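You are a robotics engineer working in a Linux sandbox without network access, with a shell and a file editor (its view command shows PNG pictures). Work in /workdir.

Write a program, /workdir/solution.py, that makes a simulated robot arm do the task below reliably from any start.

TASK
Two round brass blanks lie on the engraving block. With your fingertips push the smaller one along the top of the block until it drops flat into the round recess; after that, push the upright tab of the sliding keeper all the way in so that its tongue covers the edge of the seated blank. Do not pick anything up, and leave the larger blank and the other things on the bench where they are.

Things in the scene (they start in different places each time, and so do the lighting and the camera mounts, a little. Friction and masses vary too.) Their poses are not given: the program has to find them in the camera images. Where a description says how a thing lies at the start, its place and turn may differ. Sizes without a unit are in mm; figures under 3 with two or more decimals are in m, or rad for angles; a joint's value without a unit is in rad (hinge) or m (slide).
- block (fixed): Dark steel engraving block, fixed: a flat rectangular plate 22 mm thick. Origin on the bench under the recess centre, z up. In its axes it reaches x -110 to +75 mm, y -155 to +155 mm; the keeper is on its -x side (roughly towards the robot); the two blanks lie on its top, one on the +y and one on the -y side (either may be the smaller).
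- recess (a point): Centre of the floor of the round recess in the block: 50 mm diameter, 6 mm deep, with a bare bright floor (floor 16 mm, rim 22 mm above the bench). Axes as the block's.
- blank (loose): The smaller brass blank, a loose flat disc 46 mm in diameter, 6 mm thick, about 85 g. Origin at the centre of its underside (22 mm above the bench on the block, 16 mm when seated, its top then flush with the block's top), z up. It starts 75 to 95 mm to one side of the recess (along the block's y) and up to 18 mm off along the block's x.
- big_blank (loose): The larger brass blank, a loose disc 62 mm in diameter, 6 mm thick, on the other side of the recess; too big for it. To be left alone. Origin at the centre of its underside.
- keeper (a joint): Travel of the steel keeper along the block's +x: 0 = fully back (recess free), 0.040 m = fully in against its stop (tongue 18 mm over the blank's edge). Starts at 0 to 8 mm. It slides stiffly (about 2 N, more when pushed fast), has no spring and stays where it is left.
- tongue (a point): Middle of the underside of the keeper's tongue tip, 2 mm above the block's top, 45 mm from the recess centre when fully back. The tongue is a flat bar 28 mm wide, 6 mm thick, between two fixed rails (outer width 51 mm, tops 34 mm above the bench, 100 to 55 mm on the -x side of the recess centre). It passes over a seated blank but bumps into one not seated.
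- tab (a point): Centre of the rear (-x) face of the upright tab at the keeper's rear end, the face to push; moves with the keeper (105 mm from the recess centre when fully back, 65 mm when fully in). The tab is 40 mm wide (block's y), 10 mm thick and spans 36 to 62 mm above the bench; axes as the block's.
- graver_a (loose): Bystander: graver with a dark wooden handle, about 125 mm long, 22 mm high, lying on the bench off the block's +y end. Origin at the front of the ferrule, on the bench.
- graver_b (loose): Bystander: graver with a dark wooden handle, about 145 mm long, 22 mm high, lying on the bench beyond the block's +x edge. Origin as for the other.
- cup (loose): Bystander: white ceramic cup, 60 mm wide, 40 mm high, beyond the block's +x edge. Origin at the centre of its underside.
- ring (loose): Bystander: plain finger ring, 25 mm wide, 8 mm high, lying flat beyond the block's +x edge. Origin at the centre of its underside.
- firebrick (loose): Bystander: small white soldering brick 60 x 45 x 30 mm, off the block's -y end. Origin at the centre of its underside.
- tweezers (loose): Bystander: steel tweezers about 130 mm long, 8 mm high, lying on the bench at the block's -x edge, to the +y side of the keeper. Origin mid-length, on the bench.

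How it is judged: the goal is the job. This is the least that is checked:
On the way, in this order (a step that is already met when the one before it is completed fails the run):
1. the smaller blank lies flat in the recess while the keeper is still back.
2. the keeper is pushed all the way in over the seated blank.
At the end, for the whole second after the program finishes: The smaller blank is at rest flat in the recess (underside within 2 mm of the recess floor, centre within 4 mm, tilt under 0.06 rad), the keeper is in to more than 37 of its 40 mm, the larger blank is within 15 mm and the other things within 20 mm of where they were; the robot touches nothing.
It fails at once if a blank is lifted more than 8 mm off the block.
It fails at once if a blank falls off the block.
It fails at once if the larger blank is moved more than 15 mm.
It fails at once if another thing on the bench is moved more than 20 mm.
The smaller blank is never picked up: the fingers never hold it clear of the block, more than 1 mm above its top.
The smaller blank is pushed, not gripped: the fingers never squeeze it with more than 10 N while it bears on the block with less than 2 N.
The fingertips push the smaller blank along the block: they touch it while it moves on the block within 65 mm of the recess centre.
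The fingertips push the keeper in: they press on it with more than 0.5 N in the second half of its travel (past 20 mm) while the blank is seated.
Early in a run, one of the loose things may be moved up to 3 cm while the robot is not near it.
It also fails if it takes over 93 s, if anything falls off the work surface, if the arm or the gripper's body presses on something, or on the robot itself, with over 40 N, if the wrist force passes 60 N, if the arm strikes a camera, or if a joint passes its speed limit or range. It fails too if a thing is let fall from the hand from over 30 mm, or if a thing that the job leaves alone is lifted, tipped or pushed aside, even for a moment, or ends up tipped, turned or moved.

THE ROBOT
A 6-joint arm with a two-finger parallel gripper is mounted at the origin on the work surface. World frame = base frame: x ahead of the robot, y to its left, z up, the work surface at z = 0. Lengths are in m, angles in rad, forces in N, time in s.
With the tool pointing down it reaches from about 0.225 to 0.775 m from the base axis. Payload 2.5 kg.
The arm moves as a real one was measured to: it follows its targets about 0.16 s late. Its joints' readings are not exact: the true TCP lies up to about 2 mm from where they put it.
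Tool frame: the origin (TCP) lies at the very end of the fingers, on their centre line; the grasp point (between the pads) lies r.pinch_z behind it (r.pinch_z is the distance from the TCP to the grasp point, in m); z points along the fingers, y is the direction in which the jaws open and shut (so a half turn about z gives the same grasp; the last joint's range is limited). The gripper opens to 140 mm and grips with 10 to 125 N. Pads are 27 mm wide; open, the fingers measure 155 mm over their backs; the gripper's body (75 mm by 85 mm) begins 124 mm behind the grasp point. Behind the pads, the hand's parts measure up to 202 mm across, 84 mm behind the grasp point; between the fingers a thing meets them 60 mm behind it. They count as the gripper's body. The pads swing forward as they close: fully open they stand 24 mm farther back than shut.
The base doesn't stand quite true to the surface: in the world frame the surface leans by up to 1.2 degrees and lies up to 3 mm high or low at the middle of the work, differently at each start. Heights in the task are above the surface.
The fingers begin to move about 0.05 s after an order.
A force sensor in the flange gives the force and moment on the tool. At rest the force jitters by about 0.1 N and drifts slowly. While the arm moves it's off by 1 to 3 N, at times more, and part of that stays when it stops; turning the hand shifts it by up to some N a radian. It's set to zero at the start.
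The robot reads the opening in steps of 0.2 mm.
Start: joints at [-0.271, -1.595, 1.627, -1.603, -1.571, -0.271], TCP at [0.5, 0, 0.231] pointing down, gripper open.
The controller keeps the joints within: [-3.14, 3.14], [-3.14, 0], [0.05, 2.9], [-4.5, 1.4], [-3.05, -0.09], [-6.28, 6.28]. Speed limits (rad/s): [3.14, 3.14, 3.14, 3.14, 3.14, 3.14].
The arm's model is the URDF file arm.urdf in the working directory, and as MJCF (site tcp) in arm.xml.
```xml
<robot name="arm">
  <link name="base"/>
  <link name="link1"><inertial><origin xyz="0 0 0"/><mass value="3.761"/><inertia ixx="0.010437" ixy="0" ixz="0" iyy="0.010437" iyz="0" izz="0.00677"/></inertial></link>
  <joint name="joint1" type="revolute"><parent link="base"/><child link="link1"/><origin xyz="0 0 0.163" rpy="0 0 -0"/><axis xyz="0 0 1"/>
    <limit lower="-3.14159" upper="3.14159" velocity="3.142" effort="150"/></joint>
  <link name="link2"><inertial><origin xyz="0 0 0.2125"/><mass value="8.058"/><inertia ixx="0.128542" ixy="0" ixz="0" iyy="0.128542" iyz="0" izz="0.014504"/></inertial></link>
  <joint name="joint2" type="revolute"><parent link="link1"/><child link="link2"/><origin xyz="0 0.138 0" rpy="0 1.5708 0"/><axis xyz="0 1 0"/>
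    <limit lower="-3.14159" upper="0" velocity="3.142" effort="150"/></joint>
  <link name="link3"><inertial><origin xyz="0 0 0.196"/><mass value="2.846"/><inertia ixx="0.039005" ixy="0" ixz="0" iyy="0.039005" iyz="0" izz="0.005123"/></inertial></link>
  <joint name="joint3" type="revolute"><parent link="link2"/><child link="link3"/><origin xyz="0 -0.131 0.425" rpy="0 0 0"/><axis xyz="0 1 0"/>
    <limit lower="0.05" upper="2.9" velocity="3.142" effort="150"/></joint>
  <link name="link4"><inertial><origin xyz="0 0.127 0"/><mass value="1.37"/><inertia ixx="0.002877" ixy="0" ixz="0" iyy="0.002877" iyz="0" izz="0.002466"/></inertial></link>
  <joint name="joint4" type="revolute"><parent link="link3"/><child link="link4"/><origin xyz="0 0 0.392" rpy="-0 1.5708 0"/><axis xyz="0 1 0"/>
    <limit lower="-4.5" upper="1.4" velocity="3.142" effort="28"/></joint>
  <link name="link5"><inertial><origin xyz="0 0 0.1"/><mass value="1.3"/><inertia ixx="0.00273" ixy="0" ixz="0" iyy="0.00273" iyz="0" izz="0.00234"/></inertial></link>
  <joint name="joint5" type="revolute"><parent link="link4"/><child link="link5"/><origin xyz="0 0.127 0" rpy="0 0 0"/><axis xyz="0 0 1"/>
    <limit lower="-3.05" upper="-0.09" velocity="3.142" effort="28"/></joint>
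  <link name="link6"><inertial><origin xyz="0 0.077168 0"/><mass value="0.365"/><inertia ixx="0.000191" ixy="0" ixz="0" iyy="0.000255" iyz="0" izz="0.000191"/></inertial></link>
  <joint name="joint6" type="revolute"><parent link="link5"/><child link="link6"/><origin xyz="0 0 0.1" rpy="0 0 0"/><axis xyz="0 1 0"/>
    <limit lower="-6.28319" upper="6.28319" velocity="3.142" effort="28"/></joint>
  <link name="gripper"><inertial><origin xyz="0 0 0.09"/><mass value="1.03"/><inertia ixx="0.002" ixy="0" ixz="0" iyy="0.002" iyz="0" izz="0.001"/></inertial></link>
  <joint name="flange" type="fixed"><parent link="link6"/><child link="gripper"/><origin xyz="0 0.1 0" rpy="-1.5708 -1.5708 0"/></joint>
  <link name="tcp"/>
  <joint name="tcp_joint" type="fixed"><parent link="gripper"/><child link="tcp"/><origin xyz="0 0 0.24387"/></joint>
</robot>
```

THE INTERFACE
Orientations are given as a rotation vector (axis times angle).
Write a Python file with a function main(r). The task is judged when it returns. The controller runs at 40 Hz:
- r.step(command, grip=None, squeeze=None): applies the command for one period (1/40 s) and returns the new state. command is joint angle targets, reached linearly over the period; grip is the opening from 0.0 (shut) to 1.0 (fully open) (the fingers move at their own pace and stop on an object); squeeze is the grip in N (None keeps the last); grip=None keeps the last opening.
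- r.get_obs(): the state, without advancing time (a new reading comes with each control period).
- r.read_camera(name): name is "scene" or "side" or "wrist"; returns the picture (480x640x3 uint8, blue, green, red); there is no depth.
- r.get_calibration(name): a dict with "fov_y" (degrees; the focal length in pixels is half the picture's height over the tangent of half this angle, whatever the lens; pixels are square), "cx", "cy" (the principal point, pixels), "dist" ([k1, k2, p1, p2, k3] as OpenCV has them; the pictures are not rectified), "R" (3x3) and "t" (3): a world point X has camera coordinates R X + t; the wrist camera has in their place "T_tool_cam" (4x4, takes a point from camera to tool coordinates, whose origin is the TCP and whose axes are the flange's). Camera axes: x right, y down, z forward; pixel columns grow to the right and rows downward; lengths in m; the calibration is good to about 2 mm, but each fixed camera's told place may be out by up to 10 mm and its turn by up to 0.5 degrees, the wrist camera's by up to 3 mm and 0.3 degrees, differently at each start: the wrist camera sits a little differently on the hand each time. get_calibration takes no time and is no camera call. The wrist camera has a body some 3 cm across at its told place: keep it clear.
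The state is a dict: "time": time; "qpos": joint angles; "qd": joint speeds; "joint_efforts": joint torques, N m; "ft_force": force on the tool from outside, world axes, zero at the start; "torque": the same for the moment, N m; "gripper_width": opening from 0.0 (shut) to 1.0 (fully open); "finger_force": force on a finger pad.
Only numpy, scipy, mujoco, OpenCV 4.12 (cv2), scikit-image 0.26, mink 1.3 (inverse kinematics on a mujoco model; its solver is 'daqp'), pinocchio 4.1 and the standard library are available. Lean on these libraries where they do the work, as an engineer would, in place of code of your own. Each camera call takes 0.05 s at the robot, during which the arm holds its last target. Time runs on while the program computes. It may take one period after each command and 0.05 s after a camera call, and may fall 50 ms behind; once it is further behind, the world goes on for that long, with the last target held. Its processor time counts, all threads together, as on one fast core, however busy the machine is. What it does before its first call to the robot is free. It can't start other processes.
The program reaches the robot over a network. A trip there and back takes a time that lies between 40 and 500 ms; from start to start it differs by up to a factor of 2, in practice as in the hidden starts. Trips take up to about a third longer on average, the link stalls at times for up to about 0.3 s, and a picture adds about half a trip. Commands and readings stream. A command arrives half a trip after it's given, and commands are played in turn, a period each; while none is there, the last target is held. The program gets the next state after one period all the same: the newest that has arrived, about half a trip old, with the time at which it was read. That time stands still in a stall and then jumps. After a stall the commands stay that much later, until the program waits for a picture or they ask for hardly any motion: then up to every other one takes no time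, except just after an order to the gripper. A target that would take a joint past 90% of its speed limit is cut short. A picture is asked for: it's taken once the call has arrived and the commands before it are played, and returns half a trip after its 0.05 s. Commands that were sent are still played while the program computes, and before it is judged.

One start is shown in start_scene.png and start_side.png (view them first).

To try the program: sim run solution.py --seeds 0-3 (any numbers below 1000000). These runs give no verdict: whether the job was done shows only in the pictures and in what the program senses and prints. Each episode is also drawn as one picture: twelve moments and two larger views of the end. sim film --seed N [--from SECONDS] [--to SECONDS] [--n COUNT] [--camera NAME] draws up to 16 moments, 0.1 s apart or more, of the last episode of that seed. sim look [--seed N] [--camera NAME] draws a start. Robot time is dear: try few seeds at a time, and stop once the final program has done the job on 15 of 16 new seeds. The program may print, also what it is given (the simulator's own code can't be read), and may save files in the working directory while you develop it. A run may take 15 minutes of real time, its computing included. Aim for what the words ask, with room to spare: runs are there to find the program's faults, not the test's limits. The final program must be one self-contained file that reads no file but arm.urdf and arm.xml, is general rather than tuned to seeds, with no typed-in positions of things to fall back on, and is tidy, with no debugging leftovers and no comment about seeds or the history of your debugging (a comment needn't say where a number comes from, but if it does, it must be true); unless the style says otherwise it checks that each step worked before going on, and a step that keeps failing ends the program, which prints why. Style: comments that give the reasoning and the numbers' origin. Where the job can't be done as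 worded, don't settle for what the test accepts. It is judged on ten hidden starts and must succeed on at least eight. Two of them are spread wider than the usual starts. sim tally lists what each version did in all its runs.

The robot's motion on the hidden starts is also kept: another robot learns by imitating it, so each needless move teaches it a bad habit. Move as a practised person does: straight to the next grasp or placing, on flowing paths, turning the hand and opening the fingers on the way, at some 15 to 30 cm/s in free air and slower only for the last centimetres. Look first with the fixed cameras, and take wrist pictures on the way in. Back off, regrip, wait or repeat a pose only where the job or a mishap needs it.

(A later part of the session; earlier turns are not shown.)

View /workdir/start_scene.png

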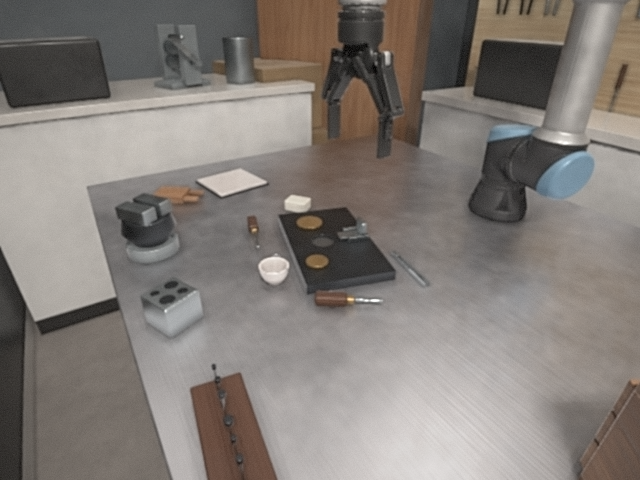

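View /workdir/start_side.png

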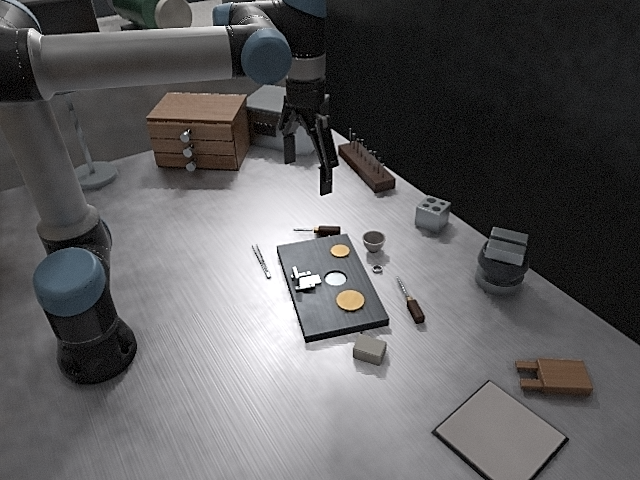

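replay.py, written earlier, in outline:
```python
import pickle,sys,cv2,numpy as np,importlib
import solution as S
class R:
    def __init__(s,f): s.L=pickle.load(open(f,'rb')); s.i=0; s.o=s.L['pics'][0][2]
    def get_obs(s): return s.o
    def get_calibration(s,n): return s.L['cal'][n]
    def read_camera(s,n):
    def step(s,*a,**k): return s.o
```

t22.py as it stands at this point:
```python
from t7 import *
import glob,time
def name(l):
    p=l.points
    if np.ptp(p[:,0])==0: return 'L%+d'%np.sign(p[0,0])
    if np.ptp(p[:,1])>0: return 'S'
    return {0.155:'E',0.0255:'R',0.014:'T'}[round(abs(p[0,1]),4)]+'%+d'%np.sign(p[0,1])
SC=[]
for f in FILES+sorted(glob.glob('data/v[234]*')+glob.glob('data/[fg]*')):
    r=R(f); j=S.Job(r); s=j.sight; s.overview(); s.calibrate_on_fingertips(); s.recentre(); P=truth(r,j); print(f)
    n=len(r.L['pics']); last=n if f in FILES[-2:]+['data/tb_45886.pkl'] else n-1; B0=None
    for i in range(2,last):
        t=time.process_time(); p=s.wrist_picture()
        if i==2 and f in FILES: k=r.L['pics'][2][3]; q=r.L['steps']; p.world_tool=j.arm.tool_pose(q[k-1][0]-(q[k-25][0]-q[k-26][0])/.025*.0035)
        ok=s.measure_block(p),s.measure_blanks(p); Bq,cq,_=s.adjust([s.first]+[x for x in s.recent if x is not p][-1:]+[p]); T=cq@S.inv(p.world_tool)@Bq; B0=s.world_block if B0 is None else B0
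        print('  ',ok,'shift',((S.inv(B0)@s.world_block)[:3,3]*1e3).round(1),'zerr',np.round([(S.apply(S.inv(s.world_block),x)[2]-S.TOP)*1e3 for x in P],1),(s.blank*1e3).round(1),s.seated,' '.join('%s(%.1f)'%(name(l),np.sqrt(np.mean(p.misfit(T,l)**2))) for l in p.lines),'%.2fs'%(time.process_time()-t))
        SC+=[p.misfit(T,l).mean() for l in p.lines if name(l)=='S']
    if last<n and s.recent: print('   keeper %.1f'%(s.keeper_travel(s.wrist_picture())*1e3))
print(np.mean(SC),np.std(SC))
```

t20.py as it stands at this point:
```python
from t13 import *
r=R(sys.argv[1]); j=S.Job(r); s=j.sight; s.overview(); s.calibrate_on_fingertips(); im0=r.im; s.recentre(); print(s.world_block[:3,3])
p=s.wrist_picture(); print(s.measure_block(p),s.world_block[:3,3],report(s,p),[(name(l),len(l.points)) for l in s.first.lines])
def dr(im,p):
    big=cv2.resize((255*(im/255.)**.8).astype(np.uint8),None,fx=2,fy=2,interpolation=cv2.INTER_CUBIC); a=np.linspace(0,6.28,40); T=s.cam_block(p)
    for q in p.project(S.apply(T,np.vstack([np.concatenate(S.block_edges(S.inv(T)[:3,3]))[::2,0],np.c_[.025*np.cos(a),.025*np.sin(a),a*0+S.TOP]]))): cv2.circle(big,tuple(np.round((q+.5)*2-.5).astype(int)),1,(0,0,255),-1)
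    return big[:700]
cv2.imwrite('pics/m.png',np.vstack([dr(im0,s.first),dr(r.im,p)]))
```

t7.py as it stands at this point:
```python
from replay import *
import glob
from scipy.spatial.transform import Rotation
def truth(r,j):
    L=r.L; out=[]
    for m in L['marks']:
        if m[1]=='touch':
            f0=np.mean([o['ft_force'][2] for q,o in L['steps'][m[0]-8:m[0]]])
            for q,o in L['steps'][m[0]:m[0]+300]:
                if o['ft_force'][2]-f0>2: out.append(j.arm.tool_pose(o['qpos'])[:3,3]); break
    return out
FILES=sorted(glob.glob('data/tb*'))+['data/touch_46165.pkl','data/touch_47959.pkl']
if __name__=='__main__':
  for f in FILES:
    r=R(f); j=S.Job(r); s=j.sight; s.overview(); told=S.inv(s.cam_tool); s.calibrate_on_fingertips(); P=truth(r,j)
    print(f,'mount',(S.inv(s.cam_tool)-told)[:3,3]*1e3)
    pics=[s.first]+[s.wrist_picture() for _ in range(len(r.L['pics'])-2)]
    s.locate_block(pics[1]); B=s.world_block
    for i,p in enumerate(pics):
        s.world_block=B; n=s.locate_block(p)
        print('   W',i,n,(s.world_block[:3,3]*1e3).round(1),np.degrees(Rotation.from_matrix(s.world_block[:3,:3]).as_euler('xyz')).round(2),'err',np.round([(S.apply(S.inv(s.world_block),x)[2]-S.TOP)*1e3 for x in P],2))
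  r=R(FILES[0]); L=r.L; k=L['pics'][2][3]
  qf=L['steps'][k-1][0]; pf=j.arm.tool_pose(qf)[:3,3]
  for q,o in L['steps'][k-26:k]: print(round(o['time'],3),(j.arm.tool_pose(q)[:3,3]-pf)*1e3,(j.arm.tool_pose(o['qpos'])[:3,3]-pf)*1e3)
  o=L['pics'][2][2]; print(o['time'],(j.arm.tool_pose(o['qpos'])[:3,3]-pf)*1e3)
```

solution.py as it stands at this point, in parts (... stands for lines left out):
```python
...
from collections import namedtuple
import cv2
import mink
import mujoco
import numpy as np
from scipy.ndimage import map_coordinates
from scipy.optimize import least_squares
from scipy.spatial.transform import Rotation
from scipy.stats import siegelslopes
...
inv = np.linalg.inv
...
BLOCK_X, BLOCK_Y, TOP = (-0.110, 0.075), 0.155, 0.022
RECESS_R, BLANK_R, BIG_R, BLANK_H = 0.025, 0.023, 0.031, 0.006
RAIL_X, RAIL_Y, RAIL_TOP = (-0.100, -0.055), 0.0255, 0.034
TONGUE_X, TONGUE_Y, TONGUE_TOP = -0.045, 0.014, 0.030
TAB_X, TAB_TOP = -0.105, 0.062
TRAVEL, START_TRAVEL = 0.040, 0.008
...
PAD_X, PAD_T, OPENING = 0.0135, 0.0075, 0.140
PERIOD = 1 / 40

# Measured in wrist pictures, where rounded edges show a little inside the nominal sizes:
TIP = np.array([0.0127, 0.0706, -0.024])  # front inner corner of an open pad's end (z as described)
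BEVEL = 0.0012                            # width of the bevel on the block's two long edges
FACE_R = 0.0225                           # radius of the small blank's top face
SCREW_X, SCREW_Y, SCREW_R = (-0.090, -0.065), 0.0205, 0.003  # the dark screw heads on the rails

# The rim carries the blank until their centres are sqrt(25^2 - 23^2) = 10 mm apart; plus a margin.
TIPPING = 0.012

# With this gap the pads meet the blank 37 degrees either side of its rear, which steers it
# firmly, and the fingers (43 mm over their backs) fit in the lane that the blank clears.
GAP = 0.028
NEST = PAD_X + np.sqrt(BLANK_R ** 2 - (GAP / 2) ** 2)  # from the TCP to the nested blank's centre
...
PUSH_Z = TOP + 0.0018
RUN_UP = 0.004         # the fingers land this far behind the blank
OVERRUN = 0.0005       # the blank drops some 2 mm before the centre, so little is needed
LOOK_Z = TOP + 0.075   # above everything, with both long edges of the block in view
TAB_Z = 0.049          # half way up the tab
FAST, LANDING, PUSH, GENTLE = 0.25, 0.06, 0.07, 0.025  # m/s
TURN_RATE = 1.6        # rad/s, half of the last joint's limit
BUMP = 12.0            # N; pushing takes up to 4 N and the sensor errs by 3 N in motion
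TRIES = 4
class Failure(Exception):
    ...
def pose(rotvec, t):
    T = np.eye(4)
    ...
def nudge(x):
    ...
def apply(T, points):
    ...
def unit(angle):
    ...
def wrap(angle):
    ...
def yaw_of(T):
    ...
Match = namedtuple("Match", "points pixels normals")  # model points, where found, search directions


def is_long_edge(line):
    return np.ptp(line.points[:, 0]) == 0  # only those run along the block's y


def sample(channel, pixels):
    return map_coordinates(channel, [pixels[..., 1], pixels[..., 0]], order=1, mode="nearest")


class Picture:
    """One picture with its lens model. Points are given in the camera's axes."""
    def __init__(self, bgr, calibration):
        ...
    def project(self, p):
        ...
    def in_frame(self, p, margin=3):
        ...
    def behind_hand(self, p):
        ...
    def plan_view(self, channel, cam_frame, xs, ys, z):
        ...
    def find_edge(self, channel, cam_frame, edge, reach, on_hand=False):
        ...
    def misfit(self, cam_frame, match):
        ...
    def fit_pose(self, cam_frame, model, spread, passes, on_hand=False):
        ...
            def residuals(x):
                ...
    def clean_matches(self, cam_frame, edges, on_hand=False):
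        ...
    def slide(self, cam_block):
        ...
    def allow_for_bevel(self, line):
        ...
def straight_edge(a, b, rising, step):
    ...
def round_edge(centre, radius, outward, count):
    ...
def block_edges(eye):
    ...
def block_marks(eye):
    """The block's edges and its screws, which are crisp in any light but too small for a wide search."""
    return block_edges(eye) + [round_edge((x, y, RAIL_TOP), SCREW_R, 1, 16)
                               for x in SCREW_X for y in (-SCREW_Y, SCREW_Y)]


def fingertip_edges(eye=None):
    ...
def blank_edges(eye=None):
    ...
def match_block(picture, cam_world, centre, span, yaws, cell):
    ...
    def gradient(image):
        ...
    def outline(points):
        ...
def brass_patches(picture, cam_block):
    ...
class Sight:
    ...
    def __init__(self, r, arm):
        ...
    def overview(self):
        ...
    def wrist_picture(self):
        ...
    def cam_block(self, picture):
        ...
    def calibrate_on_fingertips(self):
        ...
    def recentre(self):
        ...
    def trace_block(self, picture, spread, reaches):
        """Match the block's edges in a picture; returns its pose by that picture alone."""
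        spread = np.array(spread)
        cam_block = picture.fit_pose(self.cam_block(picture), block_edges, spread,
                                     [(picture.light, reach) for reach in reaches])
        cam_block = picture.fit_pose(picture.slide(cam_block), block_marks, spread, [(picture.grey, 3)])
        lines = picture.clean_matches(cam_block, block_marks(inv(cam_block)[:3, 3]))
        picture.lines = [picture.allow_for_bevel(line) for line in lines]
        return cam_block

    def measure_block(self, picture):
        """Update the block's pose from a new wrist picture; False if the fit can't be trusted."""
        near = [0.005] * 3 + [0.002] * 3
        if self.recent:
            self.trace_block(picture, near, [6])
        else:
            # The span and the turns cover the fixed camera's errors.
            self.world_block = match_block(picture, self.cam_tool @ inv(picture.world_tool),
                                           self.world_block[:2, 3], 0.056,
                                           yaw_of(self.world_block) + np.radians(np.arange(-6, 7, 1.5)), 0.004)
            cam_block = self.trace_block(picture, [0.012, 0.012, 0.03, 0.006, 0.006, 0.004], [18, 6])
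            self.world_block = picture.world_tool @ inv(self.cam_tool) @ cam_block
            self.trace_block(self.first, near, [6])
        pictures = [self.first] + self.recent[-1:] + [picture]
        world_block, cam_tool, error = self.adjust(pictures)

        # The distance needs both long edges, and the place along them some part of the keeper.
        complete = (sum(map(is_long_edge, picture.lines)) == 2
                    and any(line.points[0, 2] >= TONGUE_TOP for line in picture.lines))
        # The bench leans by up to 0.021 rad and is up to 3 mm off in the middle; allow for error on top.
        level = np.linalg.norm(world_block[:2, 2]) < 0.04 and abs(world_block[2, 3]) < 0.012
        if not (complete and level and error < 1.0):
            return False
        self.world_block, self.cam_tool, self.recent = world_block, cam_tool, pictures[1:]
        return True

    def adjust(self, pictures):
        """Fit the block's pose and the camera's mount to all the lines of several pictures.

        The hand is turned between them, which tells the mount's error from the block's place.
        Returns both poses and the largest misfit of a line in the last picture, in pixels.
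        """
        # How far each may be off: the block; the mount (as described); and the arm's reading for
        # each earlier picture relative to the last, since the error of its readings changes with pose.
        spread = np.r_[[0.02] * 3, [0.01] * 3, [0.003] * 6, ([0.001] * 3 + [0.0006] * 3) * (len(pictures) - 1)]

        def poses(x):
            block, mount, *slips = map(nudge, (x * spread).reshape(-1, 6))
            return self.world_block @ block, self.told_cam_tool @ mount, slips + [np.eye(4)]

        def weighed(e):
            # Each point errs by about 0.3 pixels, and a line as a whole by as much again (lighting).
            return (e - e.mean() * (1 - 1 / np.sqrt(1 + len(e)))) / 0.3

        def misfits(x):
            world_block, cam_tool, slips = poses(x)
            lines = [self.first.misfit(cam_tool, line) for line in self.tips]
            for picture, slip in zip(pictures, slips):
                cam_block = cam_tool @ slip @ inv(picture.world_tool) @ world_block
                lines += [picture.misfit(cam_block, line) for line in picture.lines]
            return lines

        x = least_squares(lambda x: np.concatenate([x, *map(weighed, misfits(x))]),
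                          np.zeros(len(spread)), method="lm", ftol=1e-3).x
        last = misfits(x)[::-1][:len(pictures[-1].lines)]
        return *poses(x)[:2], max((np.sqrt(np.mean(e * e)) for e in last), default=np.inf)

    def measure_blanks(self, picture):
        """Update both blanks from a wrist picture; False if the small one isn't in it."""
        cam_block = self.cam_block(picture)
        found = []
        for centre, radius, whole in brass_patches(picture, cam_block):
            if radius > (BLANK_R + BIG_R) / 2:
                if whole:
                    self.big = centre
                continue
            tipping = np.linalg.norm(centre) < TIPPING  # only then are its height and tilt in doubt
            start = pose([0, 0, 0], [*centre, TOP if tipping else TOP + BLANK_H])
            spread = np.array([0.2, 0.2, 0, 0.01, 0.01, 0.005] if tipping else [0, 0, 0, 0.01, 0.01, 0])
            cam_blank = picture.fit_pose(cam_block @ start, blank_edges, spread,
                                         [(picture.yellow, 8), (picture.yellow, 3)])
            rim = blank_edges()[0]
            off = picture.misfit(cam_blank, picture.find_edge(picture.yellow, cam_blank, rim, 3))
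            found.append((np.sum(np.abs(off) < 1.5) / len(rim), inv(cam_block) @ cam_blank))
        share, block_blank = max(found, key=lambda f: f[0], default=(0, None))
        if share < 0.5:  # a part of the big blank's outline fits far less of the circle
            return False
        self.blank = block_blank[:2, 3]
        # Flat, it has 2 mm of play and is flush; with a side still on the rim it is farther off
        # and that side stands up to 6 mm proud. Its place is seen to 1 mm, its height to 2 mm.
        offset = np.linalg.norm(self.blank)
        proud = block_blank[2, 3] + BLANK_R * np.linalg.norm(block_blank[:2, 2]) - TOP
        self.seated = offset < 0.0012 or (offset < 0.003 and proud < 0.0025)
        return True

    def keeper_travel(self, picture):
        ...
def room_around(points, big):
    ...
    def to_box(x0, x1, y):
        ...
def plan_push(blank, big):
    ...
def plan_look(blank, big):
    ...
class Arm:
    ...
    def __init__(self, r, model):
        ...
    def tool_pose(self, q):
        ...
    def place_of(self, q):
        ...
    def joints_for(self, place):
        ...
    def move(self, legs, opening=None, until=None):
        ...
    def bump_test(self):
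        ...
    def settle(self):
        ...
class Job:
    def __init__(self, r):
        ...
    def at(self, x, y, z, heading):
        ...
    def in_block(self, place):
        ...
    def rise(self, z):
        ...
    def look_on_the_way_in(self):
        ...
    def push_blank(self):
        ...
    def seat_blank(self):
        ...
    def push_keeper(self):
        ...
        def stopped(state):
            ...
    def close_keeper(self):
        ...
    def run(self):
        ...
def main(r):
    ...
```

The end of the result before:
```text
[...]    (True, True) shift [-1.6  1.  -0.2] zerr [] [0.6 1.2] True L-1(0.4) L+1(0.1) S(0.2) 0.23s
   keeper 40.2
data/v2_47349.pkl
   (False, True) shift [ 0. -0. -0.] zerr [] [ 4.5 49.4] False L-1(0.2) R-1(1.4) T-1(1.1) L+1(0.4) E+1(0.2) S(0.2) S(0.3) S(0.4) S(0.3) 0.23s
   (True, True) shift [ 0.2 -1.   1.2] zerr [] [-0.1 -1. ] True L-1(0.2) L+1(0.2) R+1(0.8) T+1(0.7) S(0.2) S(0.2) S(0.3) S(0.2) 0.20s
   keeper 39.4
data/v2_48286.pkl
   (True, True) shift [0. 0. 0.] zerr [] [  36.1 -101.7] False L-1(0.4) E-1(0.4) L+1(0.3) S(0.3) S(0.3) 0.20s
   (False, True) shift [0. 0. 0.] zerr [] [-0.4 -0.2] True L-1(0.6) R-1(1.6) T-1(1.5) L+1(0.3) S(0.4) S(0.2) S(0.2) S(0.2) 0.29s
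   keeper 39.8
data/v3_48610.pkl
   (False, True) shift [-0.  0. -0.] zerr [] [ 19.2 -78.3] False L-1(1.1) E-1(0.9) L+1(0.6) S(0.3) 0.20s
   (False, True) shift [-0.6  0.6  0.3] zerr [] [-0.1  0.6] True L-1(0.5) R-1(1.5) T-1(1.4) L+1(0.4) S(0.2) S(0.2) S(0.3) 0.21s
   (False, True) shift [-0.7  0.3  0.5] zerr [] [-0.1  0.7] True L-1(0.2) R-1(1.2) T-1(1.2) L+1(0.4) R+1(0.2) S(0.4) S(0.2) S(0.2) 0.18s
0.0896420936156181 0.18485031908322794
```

```bash
cd /workdir; python3 - <<'EOF'
s=open('/workdir/solution.py').read()
s=s.replace("SCREW_X, SCREW_Y, SCREW_R = (-0.090, -0.065), 0.0205, 0.003  # the dark screw heads on the rails","SCREW_X, SCREW_Y, SCREW_Z, SCREW_R = (-0.090, -0.065), 0.0205, 0.035, 0.003  # dark heads on the rails")
s=s.replace("round_edge((x, y, RAIL_TOP), SCREW_R","round_edge((x, y, SCREW_Z), SCREW_R")
open('/workdir/solution.py','w').write(s)
EOF
cat > t23.py <<'EOF'
from replay import *
import glob
from multiprocessing import Pool
def name(l):
    p=l.points
    if np.ptp(p[:,0])==0: return 'L'
    if np.ptp(p[:,1])>0: return 'S'
    return {0.155:'E',0.0255:'R',0.014:'T'}[round(abs(p[0,1]),4)]
def run(a):
    S.SCREW_Z,S.SCREW_Y,S.SCREW_X=a; E={k:[] for k in 'LSERT'}; bad=0
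    for f in sorted(glob.glob('data/v[23]*')+glob.glob('data/fs*')+glob.glob('data/g*')):
        r=R(f); j=S.Job(r); s=j.sight; s.overview(); s.calibrate_on_fingertips(); s.recentre()
        for i in (2,3):
            p=s.wrist_picture(); bad+=not s.measure_block(p)
            B,c,_=s.adjust([s.first]+[x for x in s.recent if x is not p][-1:]+[p]); T=c@S.inv(p.world_tool)@B
            for l in p.lines: E[name(l)].append(p.misfit(T,l))
    return a,bad,{k:(round(float(np.mean([e.mean() for e in v])),2),round(float(np.sqrt(np.mean([np.mean(e**2) for e in v]))),2)) for k,v in E.items()}
with Pool(4) as P:
    for o in P.map(run,[(z,.0205,(-.09,-.065)) for z in(.0345,.035,.0355,.036,.0365)]+[(.0355,y,(-.09,-.065)) for y in(.0202,.0208)]+[(.0355,.0205,(-.09+d,-.065+d)) for d in(-.0004,.0004)]): print(*o)
EOF
python3 t23.py
```

```text
(0.0345, 0.0205, (-0.09, -0.065)) 8 {'L': (-0.38, 0.5), 'S': (0.1, 0.27), 'E': (0.19, 0.41), 'R': (-0.85, 0.95), 'T': (-0.87, 0.93)}
(0.035, 0.0205, (-0.09, -0.065)) 8 {'L': (-0.51, 0.69), 'S': (0.09, 0.3), 'E': (0.17, 0.4), 'R': (-0.59, 0.72), 'T': (-0.64, 0.71)}
(0.0355, 0.0205, (-0.09, -0.065)) 13 {'L': (-0.62, 0.84), 'S': (0.11, 0.28), 'E': (0.14, 0.4), 'R': (-0.38, 0.59), 'T': (-0.43, 0.56)}
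(0.036, 0.0205, (-0.09, -0.065)) 16 {'L': (-0.77, 1.04), 'S': (0.14, 0.31), 'E': (0.11, 0.41), 'R': (-0.17, 0.54), 'T': (-0.19, 0.41)}
(0.0365, 0.0205, (-0.09, -0.065)) 19 {'L': (-0.87, 1.2), 'S': (0.15, 0.33), 'E': (0.09, 0.44), 'R': (0.07, 0.55), 'T': (0.03, 0.39)}
(0.0355, 0.0202, (-0.09, -0.065)) 12 {'L': (-0.38, 0.71), 'S': (0.12, 0.37), 'E': (0.56, 0.7), 'R': (-0.54, 0.7), 'T': (-0.44, 0.57)}
(0.0355, 0.0208, (-0.09, -0.065)) 18 {'L': (-0.93, 1.18), 'S': (0.11, 0.42), 'E': (-0.29, 0.49), 'R': (-0.18, 0.49), 'T': (-0.44, 0.59)}
(0.0355, 0.0205, (-0.0904, -0.0654)) 20 {'L': (-0.76, 1.11), 'S': (0.14, 0.3), 'E': (0.02, 0.37), 'R': (-0.23, 0.61), 'T': (-0.5, 0.77)}
(0.0355, 0.0205, (-0.0896, -0.0646)) 8 {'L': (-0.47, 0.65), 'S': (0.09, 0.31), 'E': (0.29, 0.46), 'R': (-0.38, 0.58), 'T': (-0.49, 0.6)}
```

```bash
cd /workdir; python3 - <<'EOF'
s=open('/workdir/solution.py').read()
def rep(a,b):
    global s
    assert s.count(a)==1,a
    s=s.replace(a,b)
def between(a,b,new):
    global s
    i=s.index(a); j=s.index(b,i); s=s[:i]+new+s[j:]
between("        def weighed(e):","    def measure_blanks",'''        def misfits(x):
            world_block, cam_tool, slips = poses(x)
            errors = [self.first.misfit(cam_tool, line) for line in self.tips]
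            for picture, slip in zip(pictures, slips):
                cam_block = cam_tool @ slip @ inv(picture.world_tool) @ world_block
                # A screw's outline depends on the side it is seen from, so it counts for less.
                errors += [picture.misfit(cam_block, line) / (5 if is_screw(line) else 1) for line in picture.lines]
            return errors

        def weighed(e):
            # Each point errs by about 0.3 pixels, and a line as a whole by as much again (lighting).
            return (e - e.mean() * (1 - 1 / np.sqrt(1 + len(e)))) / 0.3

        x = least_squares(lambda x: np.concatenate([x, *map(weighed, misfits(x))]),
                          np.zeros(len(spread)), method="lm", ftol=1e-3).x
        last = misfits(x)[::-1][:len(pictures[-1].lines)]
        return *poses(x)[:2], max((np.sqrt(np.mean(e * e)) for e in last), default=np.inf)

''')
rep("def sample(channel","def is_screw(line):\n    return line.points[0, 2] == SCREW_Z\n\n\ndef sample(channel")
open('/workdir/solution.py','w').write(s)
EOF
cat > t24.py <<'EOF'
from replay import *
import glob
from scipy.optimize import least_squares
M=[]
for f in sorted(glob.glob('data/v[23]*')+glob.glob('data/fs*')+glob.glob('data/g*')):
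    r=R(f); j=S.Job(r); s=j.sight; s.overview(); s.calibrate_on_fingertips(); s.recentre()
    for i in (2,3):
        p=s.wrist_picture(); ok=s.measure_block(p)
        if not ok: print('rej',f,i); continue
        M+=[(p,s.cam_block(p),l) for l in p.lines if S.is_screw(l)]
def res(x):
    o=[]
    for p,T,l in M:
        c=l.points.mean(0); c=np.array([S.SCREW_X[int(c[0]>-.078)],np.sign(c[1])*S.SCREW_Y,S.SCREW_Z])
        n=np.array([x[int(c[0]>-.078)],np.sign(c[1])*x[2],x[3]])*1e-3
        o.append(p.misfit(T,l._replace(points=n+(l.points-c)*x[4]/3)))
    return np.concatenate(o)
x0=np.array([*S.SCREW_X,S.SCREW_Y,S.SCREW_Z,S.SCREW_R])*1e3
f=least_squares(res,x0); print(len(M),f.x,res(x0).std(),f.fun.std())
EOF
python3 t24.py
```

```text
rej data/v3_48610.pkl 3
49 [-89.815  -64.8121  20.4564  35.0662   2.9456] 0.5374423444372607 0.4795055712928444
```

```bash
cd /workdir; python3 t22.py | cut -c1-190; python3 t20.py data/v3_48610.pkl 2>&1 | tail -1 | cut -c1-200
```

```text
data/tb_43518.pkl
   (True, True) shift [0. 0. 0.] zerr [-0.8 -0.5] [-16.4 -92.9] False L-1(0.2) E-1(0.5) L+1(0.1) T+1(0.3) S(0.5) 0.20s
   (True, True) shift [-1.2  1.3 -0.1] zerr [-0.7 -0.4] [-0.2  1.1] True L-1(0.4) R-1(0.4) T-1(0.3) L+1(0.1) S(0.9) 0.21s
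   keeper 39.4
data/tb_45193.pkl
   (True, True) shift [ 0.  0. -0.] zerr [1.7 2.2] [ -8.8 -68. ] False L-1(0.2) L+1(0.1) R+1(0.1) T+1(0.4) S(0.6) S(0.6) 0.16s
   (True, True) shift [-0.5  1.1  0.2] zerr [1.5 1.9] [1.4 2. ] False L-1(0.4) R-1(0.3) T-1(0.4) L+1(0.2) S(0.4) S(0.3) 0.18s
   keeper 39.0
data/tb_45684.pkl
   (True, True) shift [0. 0. 0.] zerr [-1.  -1.1] [ 2.4 42.8] False L-1(0.2) L+1(0.1) R+1(0.1) T+1(0.2) S(0.3) S(0.3) S(0.4) S(0.3) 0.21s
   (True, True) shift [-0.1 -0.5 -0.3] zerr [-0.5 -0.7] [-0.8 -0.6] True L-1(0.3) L+1(0.1) R+1(0.4) T+1(0.3) S(0.6) S(0.3) S(0.6) S(0.3) 0.22s
   keeper 36.4
data/tb_45886.pkl
   (True, True) shift [0. 0. 0.] zerr [0.3 0.7] [-70.5  83.5] False L-1(0.5) R-1(0.6) T-1(0.5) L+1(0.6) E+1(0.5) S(0.3) S(0.6) S(0.6) 0.21s
   (True, True) shift [ 1.5 -0.8  1.1] zerr [-0.4 -0.3] [ 0.5 -1.8] True L-1(0.4) L+1(0.3) T+1(0.2) S(0.4) S(0.4) S(0.4) 0.20s
data/tb_49793.pkl
   (False, True) shift [ 0. -0.  0.] zerr [-0.7 -0.8] [ 30.5 117.2] False L-1(0.1) L+1(0.1) E+1(0.2) 0.19s
   (True, True) shift [ 1.6 -0.7 -1. ] zerr [0.  0.1] [-0.2  0.5] True L-1(0.2) L+1(0.1) R+1(0.1) T+1(0.3) S(0.9) S(0.3) 0.18s
   keeper 37.6
data/touch_46165.pkl
   (True, True) shift [ 0.  0. -0.] zerr [-0.3 -0.7] [ -73.6 -115.1] False L-1(0.3) E-1(0.3) L+1(0.3) R+1(0.3) S(0.2) S(0.4) S(0.4) 0.19s
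   (True, True) shift [-0.6 -0.  -0.1] zerr [-0.3 -0.6] [ -73.5 -115.1] False L-1(0.6) E-1(0.4) L+1(0.2) S(0.4) S(0.7) 0.21s
data/touch_47959.pkl
   (True, True) shift [ 0. -0.  0.] zerr [-0.7 -0.3] [-18.7 -87.4] False L-1(0.3) E-1(0.3) L+1(0.2) R+1(0.1) T+1(0.0) S(0.5) S(0.4) 0.20s
   (True, True) shift [ 0.1 -0.  -0.6] zerr [-0.3  0.2] [-18.7 -87.3] False L-1(0.4) E-1(0.6) L+1(0.3) T+1(0.4) S(0.5) 0.22s
data/fhigh_47584.pkl
   (True, True) shift [0. 0. 0.] zerr [] [   7.6 -107.2] False L-1(0.5) E-1(0.3) L+1(0.1) S(0.5) S(0.6) 0.20s
   (True, False) shift [-1.1  0.8 -0. ] zerr [] [   7.6 -107.2] False L-1(0.6) R-1(0.4) T-1(0.3) L+1(0.1) S(0.4) S(0.9) 0.20s
   (True, True) shift [-0.1 -0.1 -0. ] zerr [] [   7.6 -107.3] False L-1(0.3) E-1(0.2) L+1(0.2) S(0.5) S(0.5) 0.21s
   (True, True) shift [-1.   0.9 -0.1] zerr [] [ 0.6 -2.8] False L-1(0.7) R-1(0.4) T-1(0.4) L+1(0.1) S(1.0) S(0.5) 0.21s
   keeper 39.6
data/flow_48613.pkl
   (True, True) shift [0. 0. 0.] zerr [] [  22.1 -100.7] False L-1(0.4) E-1(0.2) L+1(0.2) S(0.6) 0.22s
   (True, True) shift [-0.8  0.6 -0.3] zerr [] [ 0.2 -0.4] True L-1(0.6) R-1(0.4) T-1(0.6) L+1(0.1) S(0.7) S(1.1) 0.23s
   (True, True) shift [-0.8 -0.  -0.2] zerr [] [1.6 0.6] True L-1(0.2) R-1(0.2) T-1(0.3) L+1(0.2) S(0.4) S(0.7) 0.28s
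   keeper 39.6
data/fshort_47856.pkl
   (True, True) shift [-0.  0.  0.] zerr [] [-17.  -95.9] False L-1(0.5) E-1(0.3) L+1(0.2) R+1(0.2) T+1(0.2) S(0.3) S(0.4) S(0.4) 0.24s
   (True, True) shift [-0.9  0.9  0.2] zerr [] [-0.1  1. ] True L-1(0.7) R-1(0.4) T-1(0.5) L+1(0.2) S(0.7) S(0.9) 0.20s
   keeper 39.6
data/fside_46151.pkl
   (True, True) shift [-0.  0.  0.] zerr [] [-56.3  98.3] False L-1(0.5) R-1(0.5) T-1(0.5) L+1(0.6) E+1(0.6) S(0.5) S(0.6) 0.20s
   (True, True) shift [ 0.8 -0.3  0.9] zerr [] [ 0.1 -0.5] True L-1(0.2) L+1(0.2) S(0.4) 0.20s
   keeper 39.8
data/ghigh_47584.pkl
   (True, True) shift [ 0. -0.  0.] zerr [] [   7.6 -107.2] False L-1(0.5) E-1(0.3) L+1(0.1) S(0.5) S(0.6) 0.18s
   (True, True) shift [-1.   0.7 -0.2] zerr [] [-0.  -0.9] True L-1(0.8) R-1(0.4) T-1(0.4) L+1(0.1) S(0.8) S(0.3) S(0.7) 0.19s
   keeper 39.4
data/glow_48613.pkl
   (True, True) shift [0. 0. 0.] zerr [] [  22.1 -100.7] False L-1(0.4) E-1(0.2) L+1(0.2) S(0.7) 0.21s
   (True, True) shift [-0.   0.1  0.2] zerr [] [ 16.  -67.9] False L-1(0.4) E-1(0.2) L+1(0.2) S(0.6) 0.21s
   (True, True) shift [-0.8  0.5 -0.2] zerr [] [ 0.1 -0.4] True L-1(0.6) R-1(0.4) T-1(0.6) L+1(0.1) S(0.7) S(1.0) 0.24s
   keeper 39.6
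data/gshort_46403.pkl
   (True, True) shift [0. 0. 0.] zerr [] [-57.4  92.9] False L-1(0.5) R-1(0.6) T-1(0.4) L+1(0.4) E+1(0.6) S(0.4) S(0.5) 0.26s
   (True, True) shift [ 0.6 -0.6  0.7] zerr [] [-4.5  9.2] False L-1(0.2) L+1(0.1) T+1(0.3) S(0.7) 0.24s
   (True, True) shift [0.5 0.5 0.3] zerr [] [ 0.9 -0.7] True L-1(0.3) R-1(0.5) T-1(0.6) L+1(0.2) E+1(0.5) S(0.3) S(0.4) 0.27s
   keeper 39.2
data/v2_44355.pkl
   (True, True) shift [ 0. -0.  0.] zerr [] [-23.8 111.7] False L-1(0.2) L+1(0.1) E+1(0.2) S(0.5) 0.20s
   (True, True) shift [ 1.1 -0.4  0.4] zerr [] [0.  0.2] True L-1(0.2) L+1(0.1) R+1(0.1) T+1(0.1) S(0.6) 0.19s
   keeper 39.4
data/v2_45870.pkl
   (True, True) shift [0. 0. 0.] zerr [] [21.9 57.2] False L-1(0.3) L+1(0.1) E+1(0.1) S(0.5) S(0.4) 0.20s
   (True, True) shift [ 0.5 -0.7  0.2] zerr [] [-0.9 -0.7] True L-1(0.3) L+1(0.1) R+1(0.1) T+1(0.0) S(0.4) S(0.4) S(0.1) 0.22s
   keeper 39.2
data/v2_45886.pkl
   (True, True) shift [-0.  0.  0.] zerr [] [-70.6  83.5] False L-1(0.6) R-1(0.5) T-1(0.3) L+1(0.6) E+1(0.6) S(0.3) S(0.5) 0.21s
   (True, True) shift [1.3 0.4 0.9] zerr [] [ 1.  -1.5] True L-1(0.4) L+1(0.2) T+1(0.2) S(0.4) S(0.4) S(0.4) 0.24s
   keeper 39.2
data/v2_46165.pkl
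   (True, True) shift [0. 0. 0.] zerr [] [ -73.6 -115.1] False L-1(0.3) E-1(0.3) L+1(0.2) R+1(0.2) S(0.2) S(0.3) S(0.3) 0.22s
   (True, True) shift [-1.7  0.9  0.1] zerr [] [0.6 1.4] True L-1(0.5) L+1(0.1) S(0.9) 0.22s
   keeper 40.0
data/v2_47349.pkl
   (True, True) shift [0. 0. 0.] zerr [] [ 4.  49.6] False L-1(0.5) R-1(0.7) T-1(0.4) L+1(0.4) E+1(0.4) S(0.4) S(0.4) S(0.5) S(0.6) 0.24s
   (True, True) shift [ 0.6 -0.7  0.7] zerr [] [-0.2 -0.7] True L-1(0.5) L+1(0.2) R+1(0.2) T+1(0.1) S(0.5) S(0.4) S(0.5) S(0.2) 0.24s
   keeper 39.4
data/v2_48286.pkl
   (True, True) shift [-0.  0. -0.] zerr [] [  36.1 -101.8] False L-1(0.6) E-1(0.3) L+1(0.3) S(0.5) S(0.6) 0.25s
   (True, True) shift [-0.6  0.1  0. ] zerr [] [ 0.2 -0.4] True L-1(0.9) R-1(0.6) T-1(0.5) L+1(0.2) S(0.7) S(0.8) S(0.5) S(0.7) 0.29s
   keeper 39.8
data/v3_48610.pkl
   (True, True) shift [-0.  0. -0.] zerr [] [ 19.8 -77.7] False L-1(0.6) E-1(0.7) L+1(0.2) S(1.3) 0.20s
   (False, True) shift [-0.  0. -0.] zerr [] [-0.3  0.9] True L-1(1.2) R-1(0.5) T-1(0.5) L+1(0.2) S(1.1) S(0.9) S(1.1) 0.20s
   (True, True) shift [-0.6  0.2 -1.3] zerr [] [-0.3  0.6] True L-1(0.3) R-1(0.7) T-1(0.6) L+1(0.1) R+1(0.5) S(0.7) S(0.4) S(0.6) 0.21s
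   keeper 39.4
0.10902782557076329 0.1818269904835458
KeyError: np.float64(0.0205)
```

```bash
cd /workdir; cat > t25.py <<'EOF'
from t7 import *
import old3
for f in ('data/tb_45193.pkl','data/v3_48610.pkl','data/v2_48286.pkl'):
 for M in (old3,S):
    r=R(f); j=M.Job(r); s=j.sight; s.overview(); s.calibrate_on_fingertips(); s.recentre(); P=truth(r,j)
    for i in (2,3):
        p=s.wrist_picture()
        if i==2 and P: k=r.L['pics'][2][3]; q=r.L['steps']; p.world_tool=j.arm.tool_pose(q[k-1][0]-(q[k-25][0]-q[k-26][0])/.025*.0035)
        ok=s.measure_block(p); T=s.cam_block(p)
        print(f,M.__name__,ok,(s.world_block[:3,3]*1e3).round(1),s.world_block[:2,2],[(round(l.points[0,0]*1e3,1),len(l.points),p.misfit(T,l).mean().round(2),l.pixels.mean(0).round()) for l in p.lines if M.is_long_edge(l)],len(s.first.lines),np.degrees(S.Rotation.from_matrix((S.inv(s.told_cam_tool)@s.cam_tool)[:3,:3]).as_rotvec()).round(2))
EOF
python3 t25.py | sed 's/np.float64//g; s/array//g'
```

```text
data/tb_45193.pkl old3 True [640.4 181.3  -3.3] [0.0116 0.004 ] [((-110.0), 38, (-0.03), ([ 90., 175.])), ((73.8), 49, (-0.04), ([383., 167.]))] 2 [-0.08  0.11 -0.18]
data/tb_45193.pkl old3 True [639.3 182.5  -3.5] [0.0192 0.0041] [((-110.0), 20, (-0.22), ([ 28., 179.])), ((73.8), 40, (-0.15), ([415., 179.]))] 2 [-0.25 -0.   -0.2 ]
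data/tb_45193.pkl solution True [640.3 181.5  -4.9] [0.0315 0.01  ] [((-110.0), 38, (-0.21), ([ 90., 175.])), ((73.8), 49, (-0.09), ([382., 166.]))] 5 [-0.08  0.09 -0.18]
data/tb_45193.pkl solution True [639.5 182.4  -4.6] [0.0338 0.01  ] [((-110.0), 20, (-0.36), ([ 28., 179.])), ((73.8), 41, (-0.18), ([415., 182.]))] 5 [-0.19  0.06 -0.18]
data/v3_48610.pkl old3 True [627.1  23.2   2.8] [0.0065 0.0024] [((-110.0), 33, (0.08), ([ 83., 116.])), ((75.0), 45, (0.01), ([393., 148.]))] 5 [ 0.11 -0.21 -0.32]
data/v3_48610.pkl old3 True [625.9  23.9   2.5] [0.0082 0.0019] [((-110.0), 32, (-0.08), ([ 47., 190.])), ((75.0), 38, (0.07), ([450., 167.]))] 5 [ 0.04 -0.12 -0.3 ]
data/v3_48610.pkl solution True [626.5  27.    3.6] [-0.0023 -0.0007] [((-110.0), 32, (-0.54), ([ 84., 113.])), ((75.0), 46, (0.12), ([391., 151.]))] 9 [-0.45 -0.51 -0.43]
data/v3_48610.pkl solution False [626.5  27.    3.6] [-0.0023 -0.0007] [((-110.0), 32, (-1.63), ([ 47., 189.])), ((75.0), 38, (2.49), ([450., 166.]))] 9 [-0.45 -0.51 -0.43]
data/v2_48286.pkl old3 True [ 557.1 -116.6   -0.8] [-0.0152 -0.014 ] [((-110.0), 33, (-0.2), ([ 50., 110.])), ((75.0), 41, (-0.37), ([355., 136.]))] 6 [ 0.03 -0.1  -0.12]
data/v2_48286.pkl old3 True [ 556.4 -116.4   -0.6] [-0.0142 -0.0148] [((-110.0), 34, (-0.13), ([ 38., 192.])), ((75.0), 38, (-0.1), ([452., 163.]))] 6 [ 0.   -0.06 -0.15]
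data/v2_48286.pkl solution True [ 557.2 -116.9   -1.3] [-0.0148 -0.0141] [((-110.0), 33, (-0.6), ([ 50., 111.])), ((75.0), 41, (-0.32), ([355., 138.]))] 10 [ 0.05 -0.09 -0.12]
data/v2_48286.pkl solution True [ 556.6 -116.8   -1.3] [-0.0122 -0.0145] [((-110.0), 33, (-0.92), ([ 37., 195.])), ((75.0), 38, (-0.14), ([452., 164.]))] 10 [ 0.06  0.02 -0.13]
```

```bash
cd /workdir; python3 - <<'EOF'
s=open('/workdir/solution.py').read()
def rep(a,b):
    global s
    assert s.count(a)==1,a
    s=s.replace(a,b)
rep("""        picture.lines = [picture.allow_for_bevel(line) for line in lines]
""","""        # A screw's outline depends on the side it is seen from, so it only stands in for a rail's edge.
        if any(line.points[0, 2] == RAIL_TOP for line in lines):
            lines = [line for line in lines if not is_screw(line)]
        picture.lines = [picture.allow_for_bevel(line) for line in lines]
""")
rep("""                # A screw's outline depends on the side it is seen from, so it counts for less.
                errors += [picture.misfit(cam_block, line) / (5 if is_screw(line) else 1) for line in picture.lines]
""","""                errors += [picture.misfit(cam_block, line) / (5 if is_screw(line) else 1)  # the least exact
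                           for line in picture.lines]
""")
rep("""        spread = np.r_[[0.02] * 3, [0.01] * 3, [0.003] * 6, ([0.001] * 3 + [0.0006] * 3) * (len(pictures) - 1)]
""","""        spread = np.r_[[0.01] * 6, [0.003] * 6, ([0.001] * 3 + [0.0006] * 3) * (len(pictures) - 1)]
        level_block = pose([0, 0, yaw_of(self.world_block)], self.world_block[:3, 3])
""")
rep("return self.world_block @ block, self.told","return level_block @ block, self.told")
rep("""        # How far each may be off: the block; the mount (as described); and the arm's reading for
        # each earlier picture relative to the last, since the error of its readings changes with pose.
""","""        # How far each may be off: the block from level and from its last place; the mount (as
        # described); and each earlier picture's pose, since the arm's reading error changes as it moves.
""")
rep("error < 1.0","error < 1.5")
open('/workdir/solution.py','w').write(s)
EOF
python3 t25.py | sed 's/np.float64//g; s/array//g' | grep solution;  python3 t22.py | cut -c1-170
```

```text
data/tb_45193.pkl solution True [640.4 181.4  -2.9] [0.0071 0.0025] [((-110.0), 38, (-0.03), ([ 90., 175.])), ((73.8), 49, (-0.05), ([382., 166.]))] 2 [-0.08  0.1  -0.18]
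data/tb_45193.pkl solution True [639.3 182.6  -3.1] [0.013 0.002] [((-110.0), 20, (-0.22), ([ 28., 179.])), ((73.8), 41, (-0.14), ([415., 182.]))] 2 [-0.24 -0.02 -0.2 ]
data/v3_48610.pkl solution True [626.4  27.    3.7] [-0.0029 -0.0009] [((-110.0), 32, (-0.55), ([ 84., 113.])), ((75.0), 46, (0.1), ([391., 151.]))] 5 [-0.45 -0.53 -0.43]
data/v3_48610.pkl solution True [625.5  27.8   3. ] [-0.0003 -0.001 ] [((-110.0), 32, (-0.15), ([ 47., 189.])), ((75.0), 38, (0.13), ([450., 166.]))] 5 [-0.49 -0.45 -0.4 ]
data/v2_48286.pkl solution True [ 557.2 -116.9   -1.3] [-0.0146 -0.0139] [((-110.0), 33, (-0.58), ([ 50., 111.])), ((75.0), 41, (-0.32), ([355., 138.]))] 6 [ 0.05 -0.08 -0.11]
data/v2_48286.pkl solution True [ 556.4 -116.5   -0.8] [-0.0134 -0.0148] [((-110.0), 33, (-0.2), ([ 37., 195.])), ((75.0), 38, (-0.18), ([452., 164.]))] 6 [ 0.02 -0.03 -0.15]
data/tb_43518.pkl
   (True, True) shift [-0.  0.  0.] zerr [-0.8 -0.6] [-16.4 -92.9] False L-1(0.2) E-1(0.5) L+1(0.1) T+1(0.3) S(0.5) 0.20s
   (True, True) shift [-1.3  1.3  0.3] zerr [-0.9 -0.8] [-0.1  0.9] True L-1(0.1) R-1(0.2) T-1(0.2) L+1(0.1) 0.23s
   keeper 39.6
data/tb_45193.pkl
   (True, True) shift [ 0. -0.  0.] zerr [0.  0.3] [ -7.9 -67.5] False L-1(0.1) L+1(0.1) R+1(0.3) T+1(0.2) 0.18s
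   (True, True) shift [-0.8  1.5 -0.1] zerr [0.4 0.5] [2.1 1.9] False L-1(0.3) R-1(0.1) T-1(0.4) L+1(0.2) 0.14s
   keeper 39.4
data/tb_45684.pkl
   (True, True) shift [ 0.  0. -0.] zerr [-1.4 -1.4] [ 2.6 42.8] False L-1(0.1) L+1(0.1) R+1(0.2) T+1(0.1) 0.21s
   (True, True) shift [-0.2 -0.5 -0.3] zerr [-0.9 -1. ] [-0.5 -0.4] True L-1(0.1) L+1(0.1) R+1(0.1) T+1(0.1) 0.19s
   keeper 36.6
data/tb_45886.pkl
   (True, True) shift [0. 0. 0.] zerr [0.5 0.8] [-70.6  83.4] False L-1(0.7) R-1(0.4) T-1(0.3) L+1(0.5) E+1(0.6) 0.19s
   (True, True) shift [ 1.3 -0.8  1.1] zerr [-0.3 -0.3] [ 0.5 -1.8] True L-1(0.4) L+1(0.3) T+1(0.2) S(0.4) S(0.4) S(0.4) 0.22s
data/tb_49793.pkl
   (False, True) shift [ 0. -0.  0.] zerr [-0.7 -0.8] [ 30.5 117.2] False L-1(0.1) L+1(0.1) E+1(0.2) 0.17s
   (True, True) shift [ 1.6 -0.8 -0.9] zerr [0. 0.] [-0.3  0.7] True L-1(0.1) L+1(0.1) R+1(0.1) T+1(0.0) 0.21s
   keeper 37.6
data/touch_46165.pkl
   (True, True) shift [0. 0. 0.] zerr [-0.4 -0.7] [ -73.6 -115.1] False L-1(0.2) E-1(0.3) L+1(0.3) R+1(0.3) 0.19s
   (True, True) shift [-0.5 -0.  -0.2] zerr [-0.3 -0.6] [ -73.5 -115.1] False L-1(0.6) E-1(0.4) L+1(0.2) S(0.4) S(0.7) 0.18s
data/touch_47959.pkl
   (True, True) shift [ 0. -0.  0.] zerr [-0.8 -0.4] [-18.6 -87.4] False L-1(0.2) E-1(0.3) L+1(0.3) R+1(0.1) T+1(0.1) 0.18s
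   (True, True) shift [ 0.1 -0.1 -0.7] zerr [-0.3  0.3] [-18.7 -87.3] False L-1(0.4) E-1(0.6) L+1(0.3) T+1(0.4) S(0.5) 0.18s
data/fhigh_47584.pkl
   (True, True) shift [-0.  0.  0.] zerr [] [   7.6 -107.2] False L-1(0.4) E-1(0.3) L+1(0.1) S(0.5) S(0.6) 0.18s
   (True, False) shift [-1.1  0.9  0.2] zerr [] [   7.6 -107.2] False L-1(0.3) R-1(0.2) T-1(0.1) L+1(0.1) 0.19s
   (True, True) shift [-0.1 -0.   0.1] zerr [] [   7.6 -107.3] False L-1(0.3) E-1(0.3) L+1(0.1) S(0.5) S(0.6) 0.18s
   (True, True) shift [-1.1  1.1  0.2] zerr [] [ 0.7 -3. ] False L-1(0.3) R-1(0.2) T-1(0.2) L+1(0.1) 0.19s
   keeper 39.6
data/flow_48613.pkl
   (True, True) shift [ 0. -0. -0.] zerr [] [  22.1 -100.7] False L-1(0.4) E-1(0.3) L+1(0.2) S(0.6) 0.22s
   (True, True) shift [-0.9  0.8  0. ] zerr [] [ 0.4 -0.6] True L-1(0.2) R-1(0.2) T-1(0.3) L+1(0.1) 0.22s
   (True, True) shift [-0.9  0.2  0. ] zerr [] [1.7 0.5] True L-1(0.1) R-1(0.2) T-1(0.1) L+1(0.1) 0.20s
   keeper 39.8
data/fshort_47856.pkl
   (True, True) shift [0. 0. 0.] zerr [] [-16.9 -95.9] False L-1(0.2) E-1(0.4) L+1(0.4) R+1(0.1) T+1(0.3) 0.18s
   (True, True) shift [-0.8  1.2  0.6] zerr [] [0.1 0.8] True L-1(0.3) R-1(0.2) T-1(0.3) L+1(0.2) 0.21s
   keeper 39.6
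data/fside_46151.pkl
   (True, True) shift [-0.  0.  0.] zerr [] [-56.4  98.3] False L-1(0.6) R-1(0.4) T-1(0.4) L+1(0.5) E+1(0.7) 0.19s
   (True, True) shift [ 0.7 -0.3  1. ] zerr [] [ 0.1 -0.5] True L-1(0.2) L+1(0.2) S(0.4) 0.19s
   keeper 39.8
data/ghigh_47584.pkl
   (True, True) shift [0. 0. 0.] zerr [] [   7.6 -107.2] False L-1(0.4) E-1(0.3) L+1(0.1) S(0.5) S(0.6) 0.17s
   (True, True) shift [-1.1  1.   0.2] zerr [] [ 0.1 -1.1] True L-1(0.4) R-1(0.2) T-1(0.2) L+1(0.1) 0.21s
   keeper 39.6
data/glow_48613.pkl
   (True, True) shift [ 0. -0.  0.] zerr [] [  22.1 -100.7] False L-1(0.4) E-1(0.2) L+1(0.2) S(0.7) 0.22s
   (True, True) shift [-0.   0.1  0.1] zerr [] [ 16.  -67.9] False L-1(0.4) E-1(0.2) L+1(0.2) S(0.6) 0.24s
   (True, True) shift [-0.9  0.8  0.1] zerr [] [ 0.3 -0.6] True L-1(0.2) R-1(0.2) T-1(0.3) L+1(0.1) 0.21s
   keeper 39.8
data/gshort_46403.pkl
   (True, True) shift [0. 0. 0.] zerr [] [-57.5  92.9] False L-1(0.6) R-1(0.5) T-1(0.3) L+1(0.4) E+1(0.7) 0.21s
   (True, True) shift [ 0.5 -0.7  0.7] zerr [] [-4.5  9.2] False L-1(0.2) L+1(0.1) T+1(0.3) S(0.7) 0.22s
   (True, True) shift [0.4 0.5 0.3] zerr [] [ 0.9 -0.8] True L-1(0.3) R-1(0.4) T-1(0.5) L+1(0.2) E+1(0.5) 0.24s
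   keeper 39.2
data/v2_44355.pkl
   (True, True) shift [0. 0. 0.] zerr [] [-23.8 111.7] False L-1(0.2) L+1(0.1) E+1(0.2) S(0.5) 0.18s
   (True, True) shift [ 1.  -0.4  0.4] zerr [] [0.1 0.2] True L-1(0.2) L+1(0.2) R+1(0.1) T+1(0.1) 0.24s
   keeper 39.4
data/v2_45870.pkl
   (True, True) shift [0. 0. 0.] zerr [] [21.9 57.2] False L-1(0.3) L+1(0.1) E+1(0.1) S(0.5) S(0.4) 0.17s
   (True, True) shift [ 0.5 -0.7  0.3] zerr [] [-0.9 -0.6] True L-1(0.1) L+1(0.1) R+1(0.1) T+1(0.1) 0.16s
   keeper 39.2
data/v2_45886.pkl
   (True, True) shift [ 0. -0.  0.] zerr [] [-70.7  83.4] False L-1(0.7) R-1(0.4) T-1(0.2) L+1(0.5) E+1(0.6) 0.18s
   (True, True) shift [1.1 0.4 0.9] zerr [] [ 1.  -1.5] True L-1(0.4) L+1(0.2) T+1(0.2) S(0.4) S(0.4) S(0.4) 0.19s
   keeper 39.2
data/v2_46165.pkl
   (True, True) shift [ 0. -0.  0.] zerr [] [ -73.5 -115.1] False L-1(0.2) E-1(0.3) L+1(0.3) R+1(0.3) 0.18s
   (True, True) shift [-1.6  0.9  0.1] zerr [] [0.6 1.4] True L-1(0.5) L+1(0.1) S(0.9) 0.18s
   keeper 40.0
data/v2_47349.pkl
   (True, True) shift [ 0.  0. -0.] zerr [] [ 4.  49.5] False L-1(0.5) R-1(0.5) T-1(0.2) L+1(0.5) E+1(0.5) 0.19s
   (True, True) shift [ 0.5 -0.9  0.9] zerr [] [-0.  -0.6] True L-1(0.2) L+1(0.2) R+1(0.1) T+1(0.0) 0.24s
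   keeper 39.4
data/v2_48286.pkl
   (True, True) shift [0. 0. 0.] zerr [] [  36.1 -101.8] False L-1(0.6) E-1(0.3) L+1(0.3) S(0.5) S(0.6) 0.22s
   (True, True) shift [-0.8  0.4  0.5] zerr [] [ 0.4 -0.7] True L-1(0.2) R-1(0.2) T-1(0.1) L+1(0.2) 0.22s
   keeper 39.8
data/v3_48610.pkl
   (True, True) shift [-0.  0.  0.] zerr [] [ 19.8 -77.7] False L-1(0.6) E-1(0.7) L+1(0.1) S(1.3) 0.19s
   (True, True) shift [-0.9  0.8 -0.6] zerr [] [0.7 0. ] True L-1(0.2) R-1(0.2) T-1(0.2) L+1(0.2) 0.18s
   (True, True) shift [-1.   0.6 -1.7] zerr [] [-0.3  0.5] True L-1(0.3) R-1(0.5) T-1(0.4) L+1(0.2) R+1(0.7) 0.18s
   keeper 39.4
0.1714688753045865 0.15465786750869231
```

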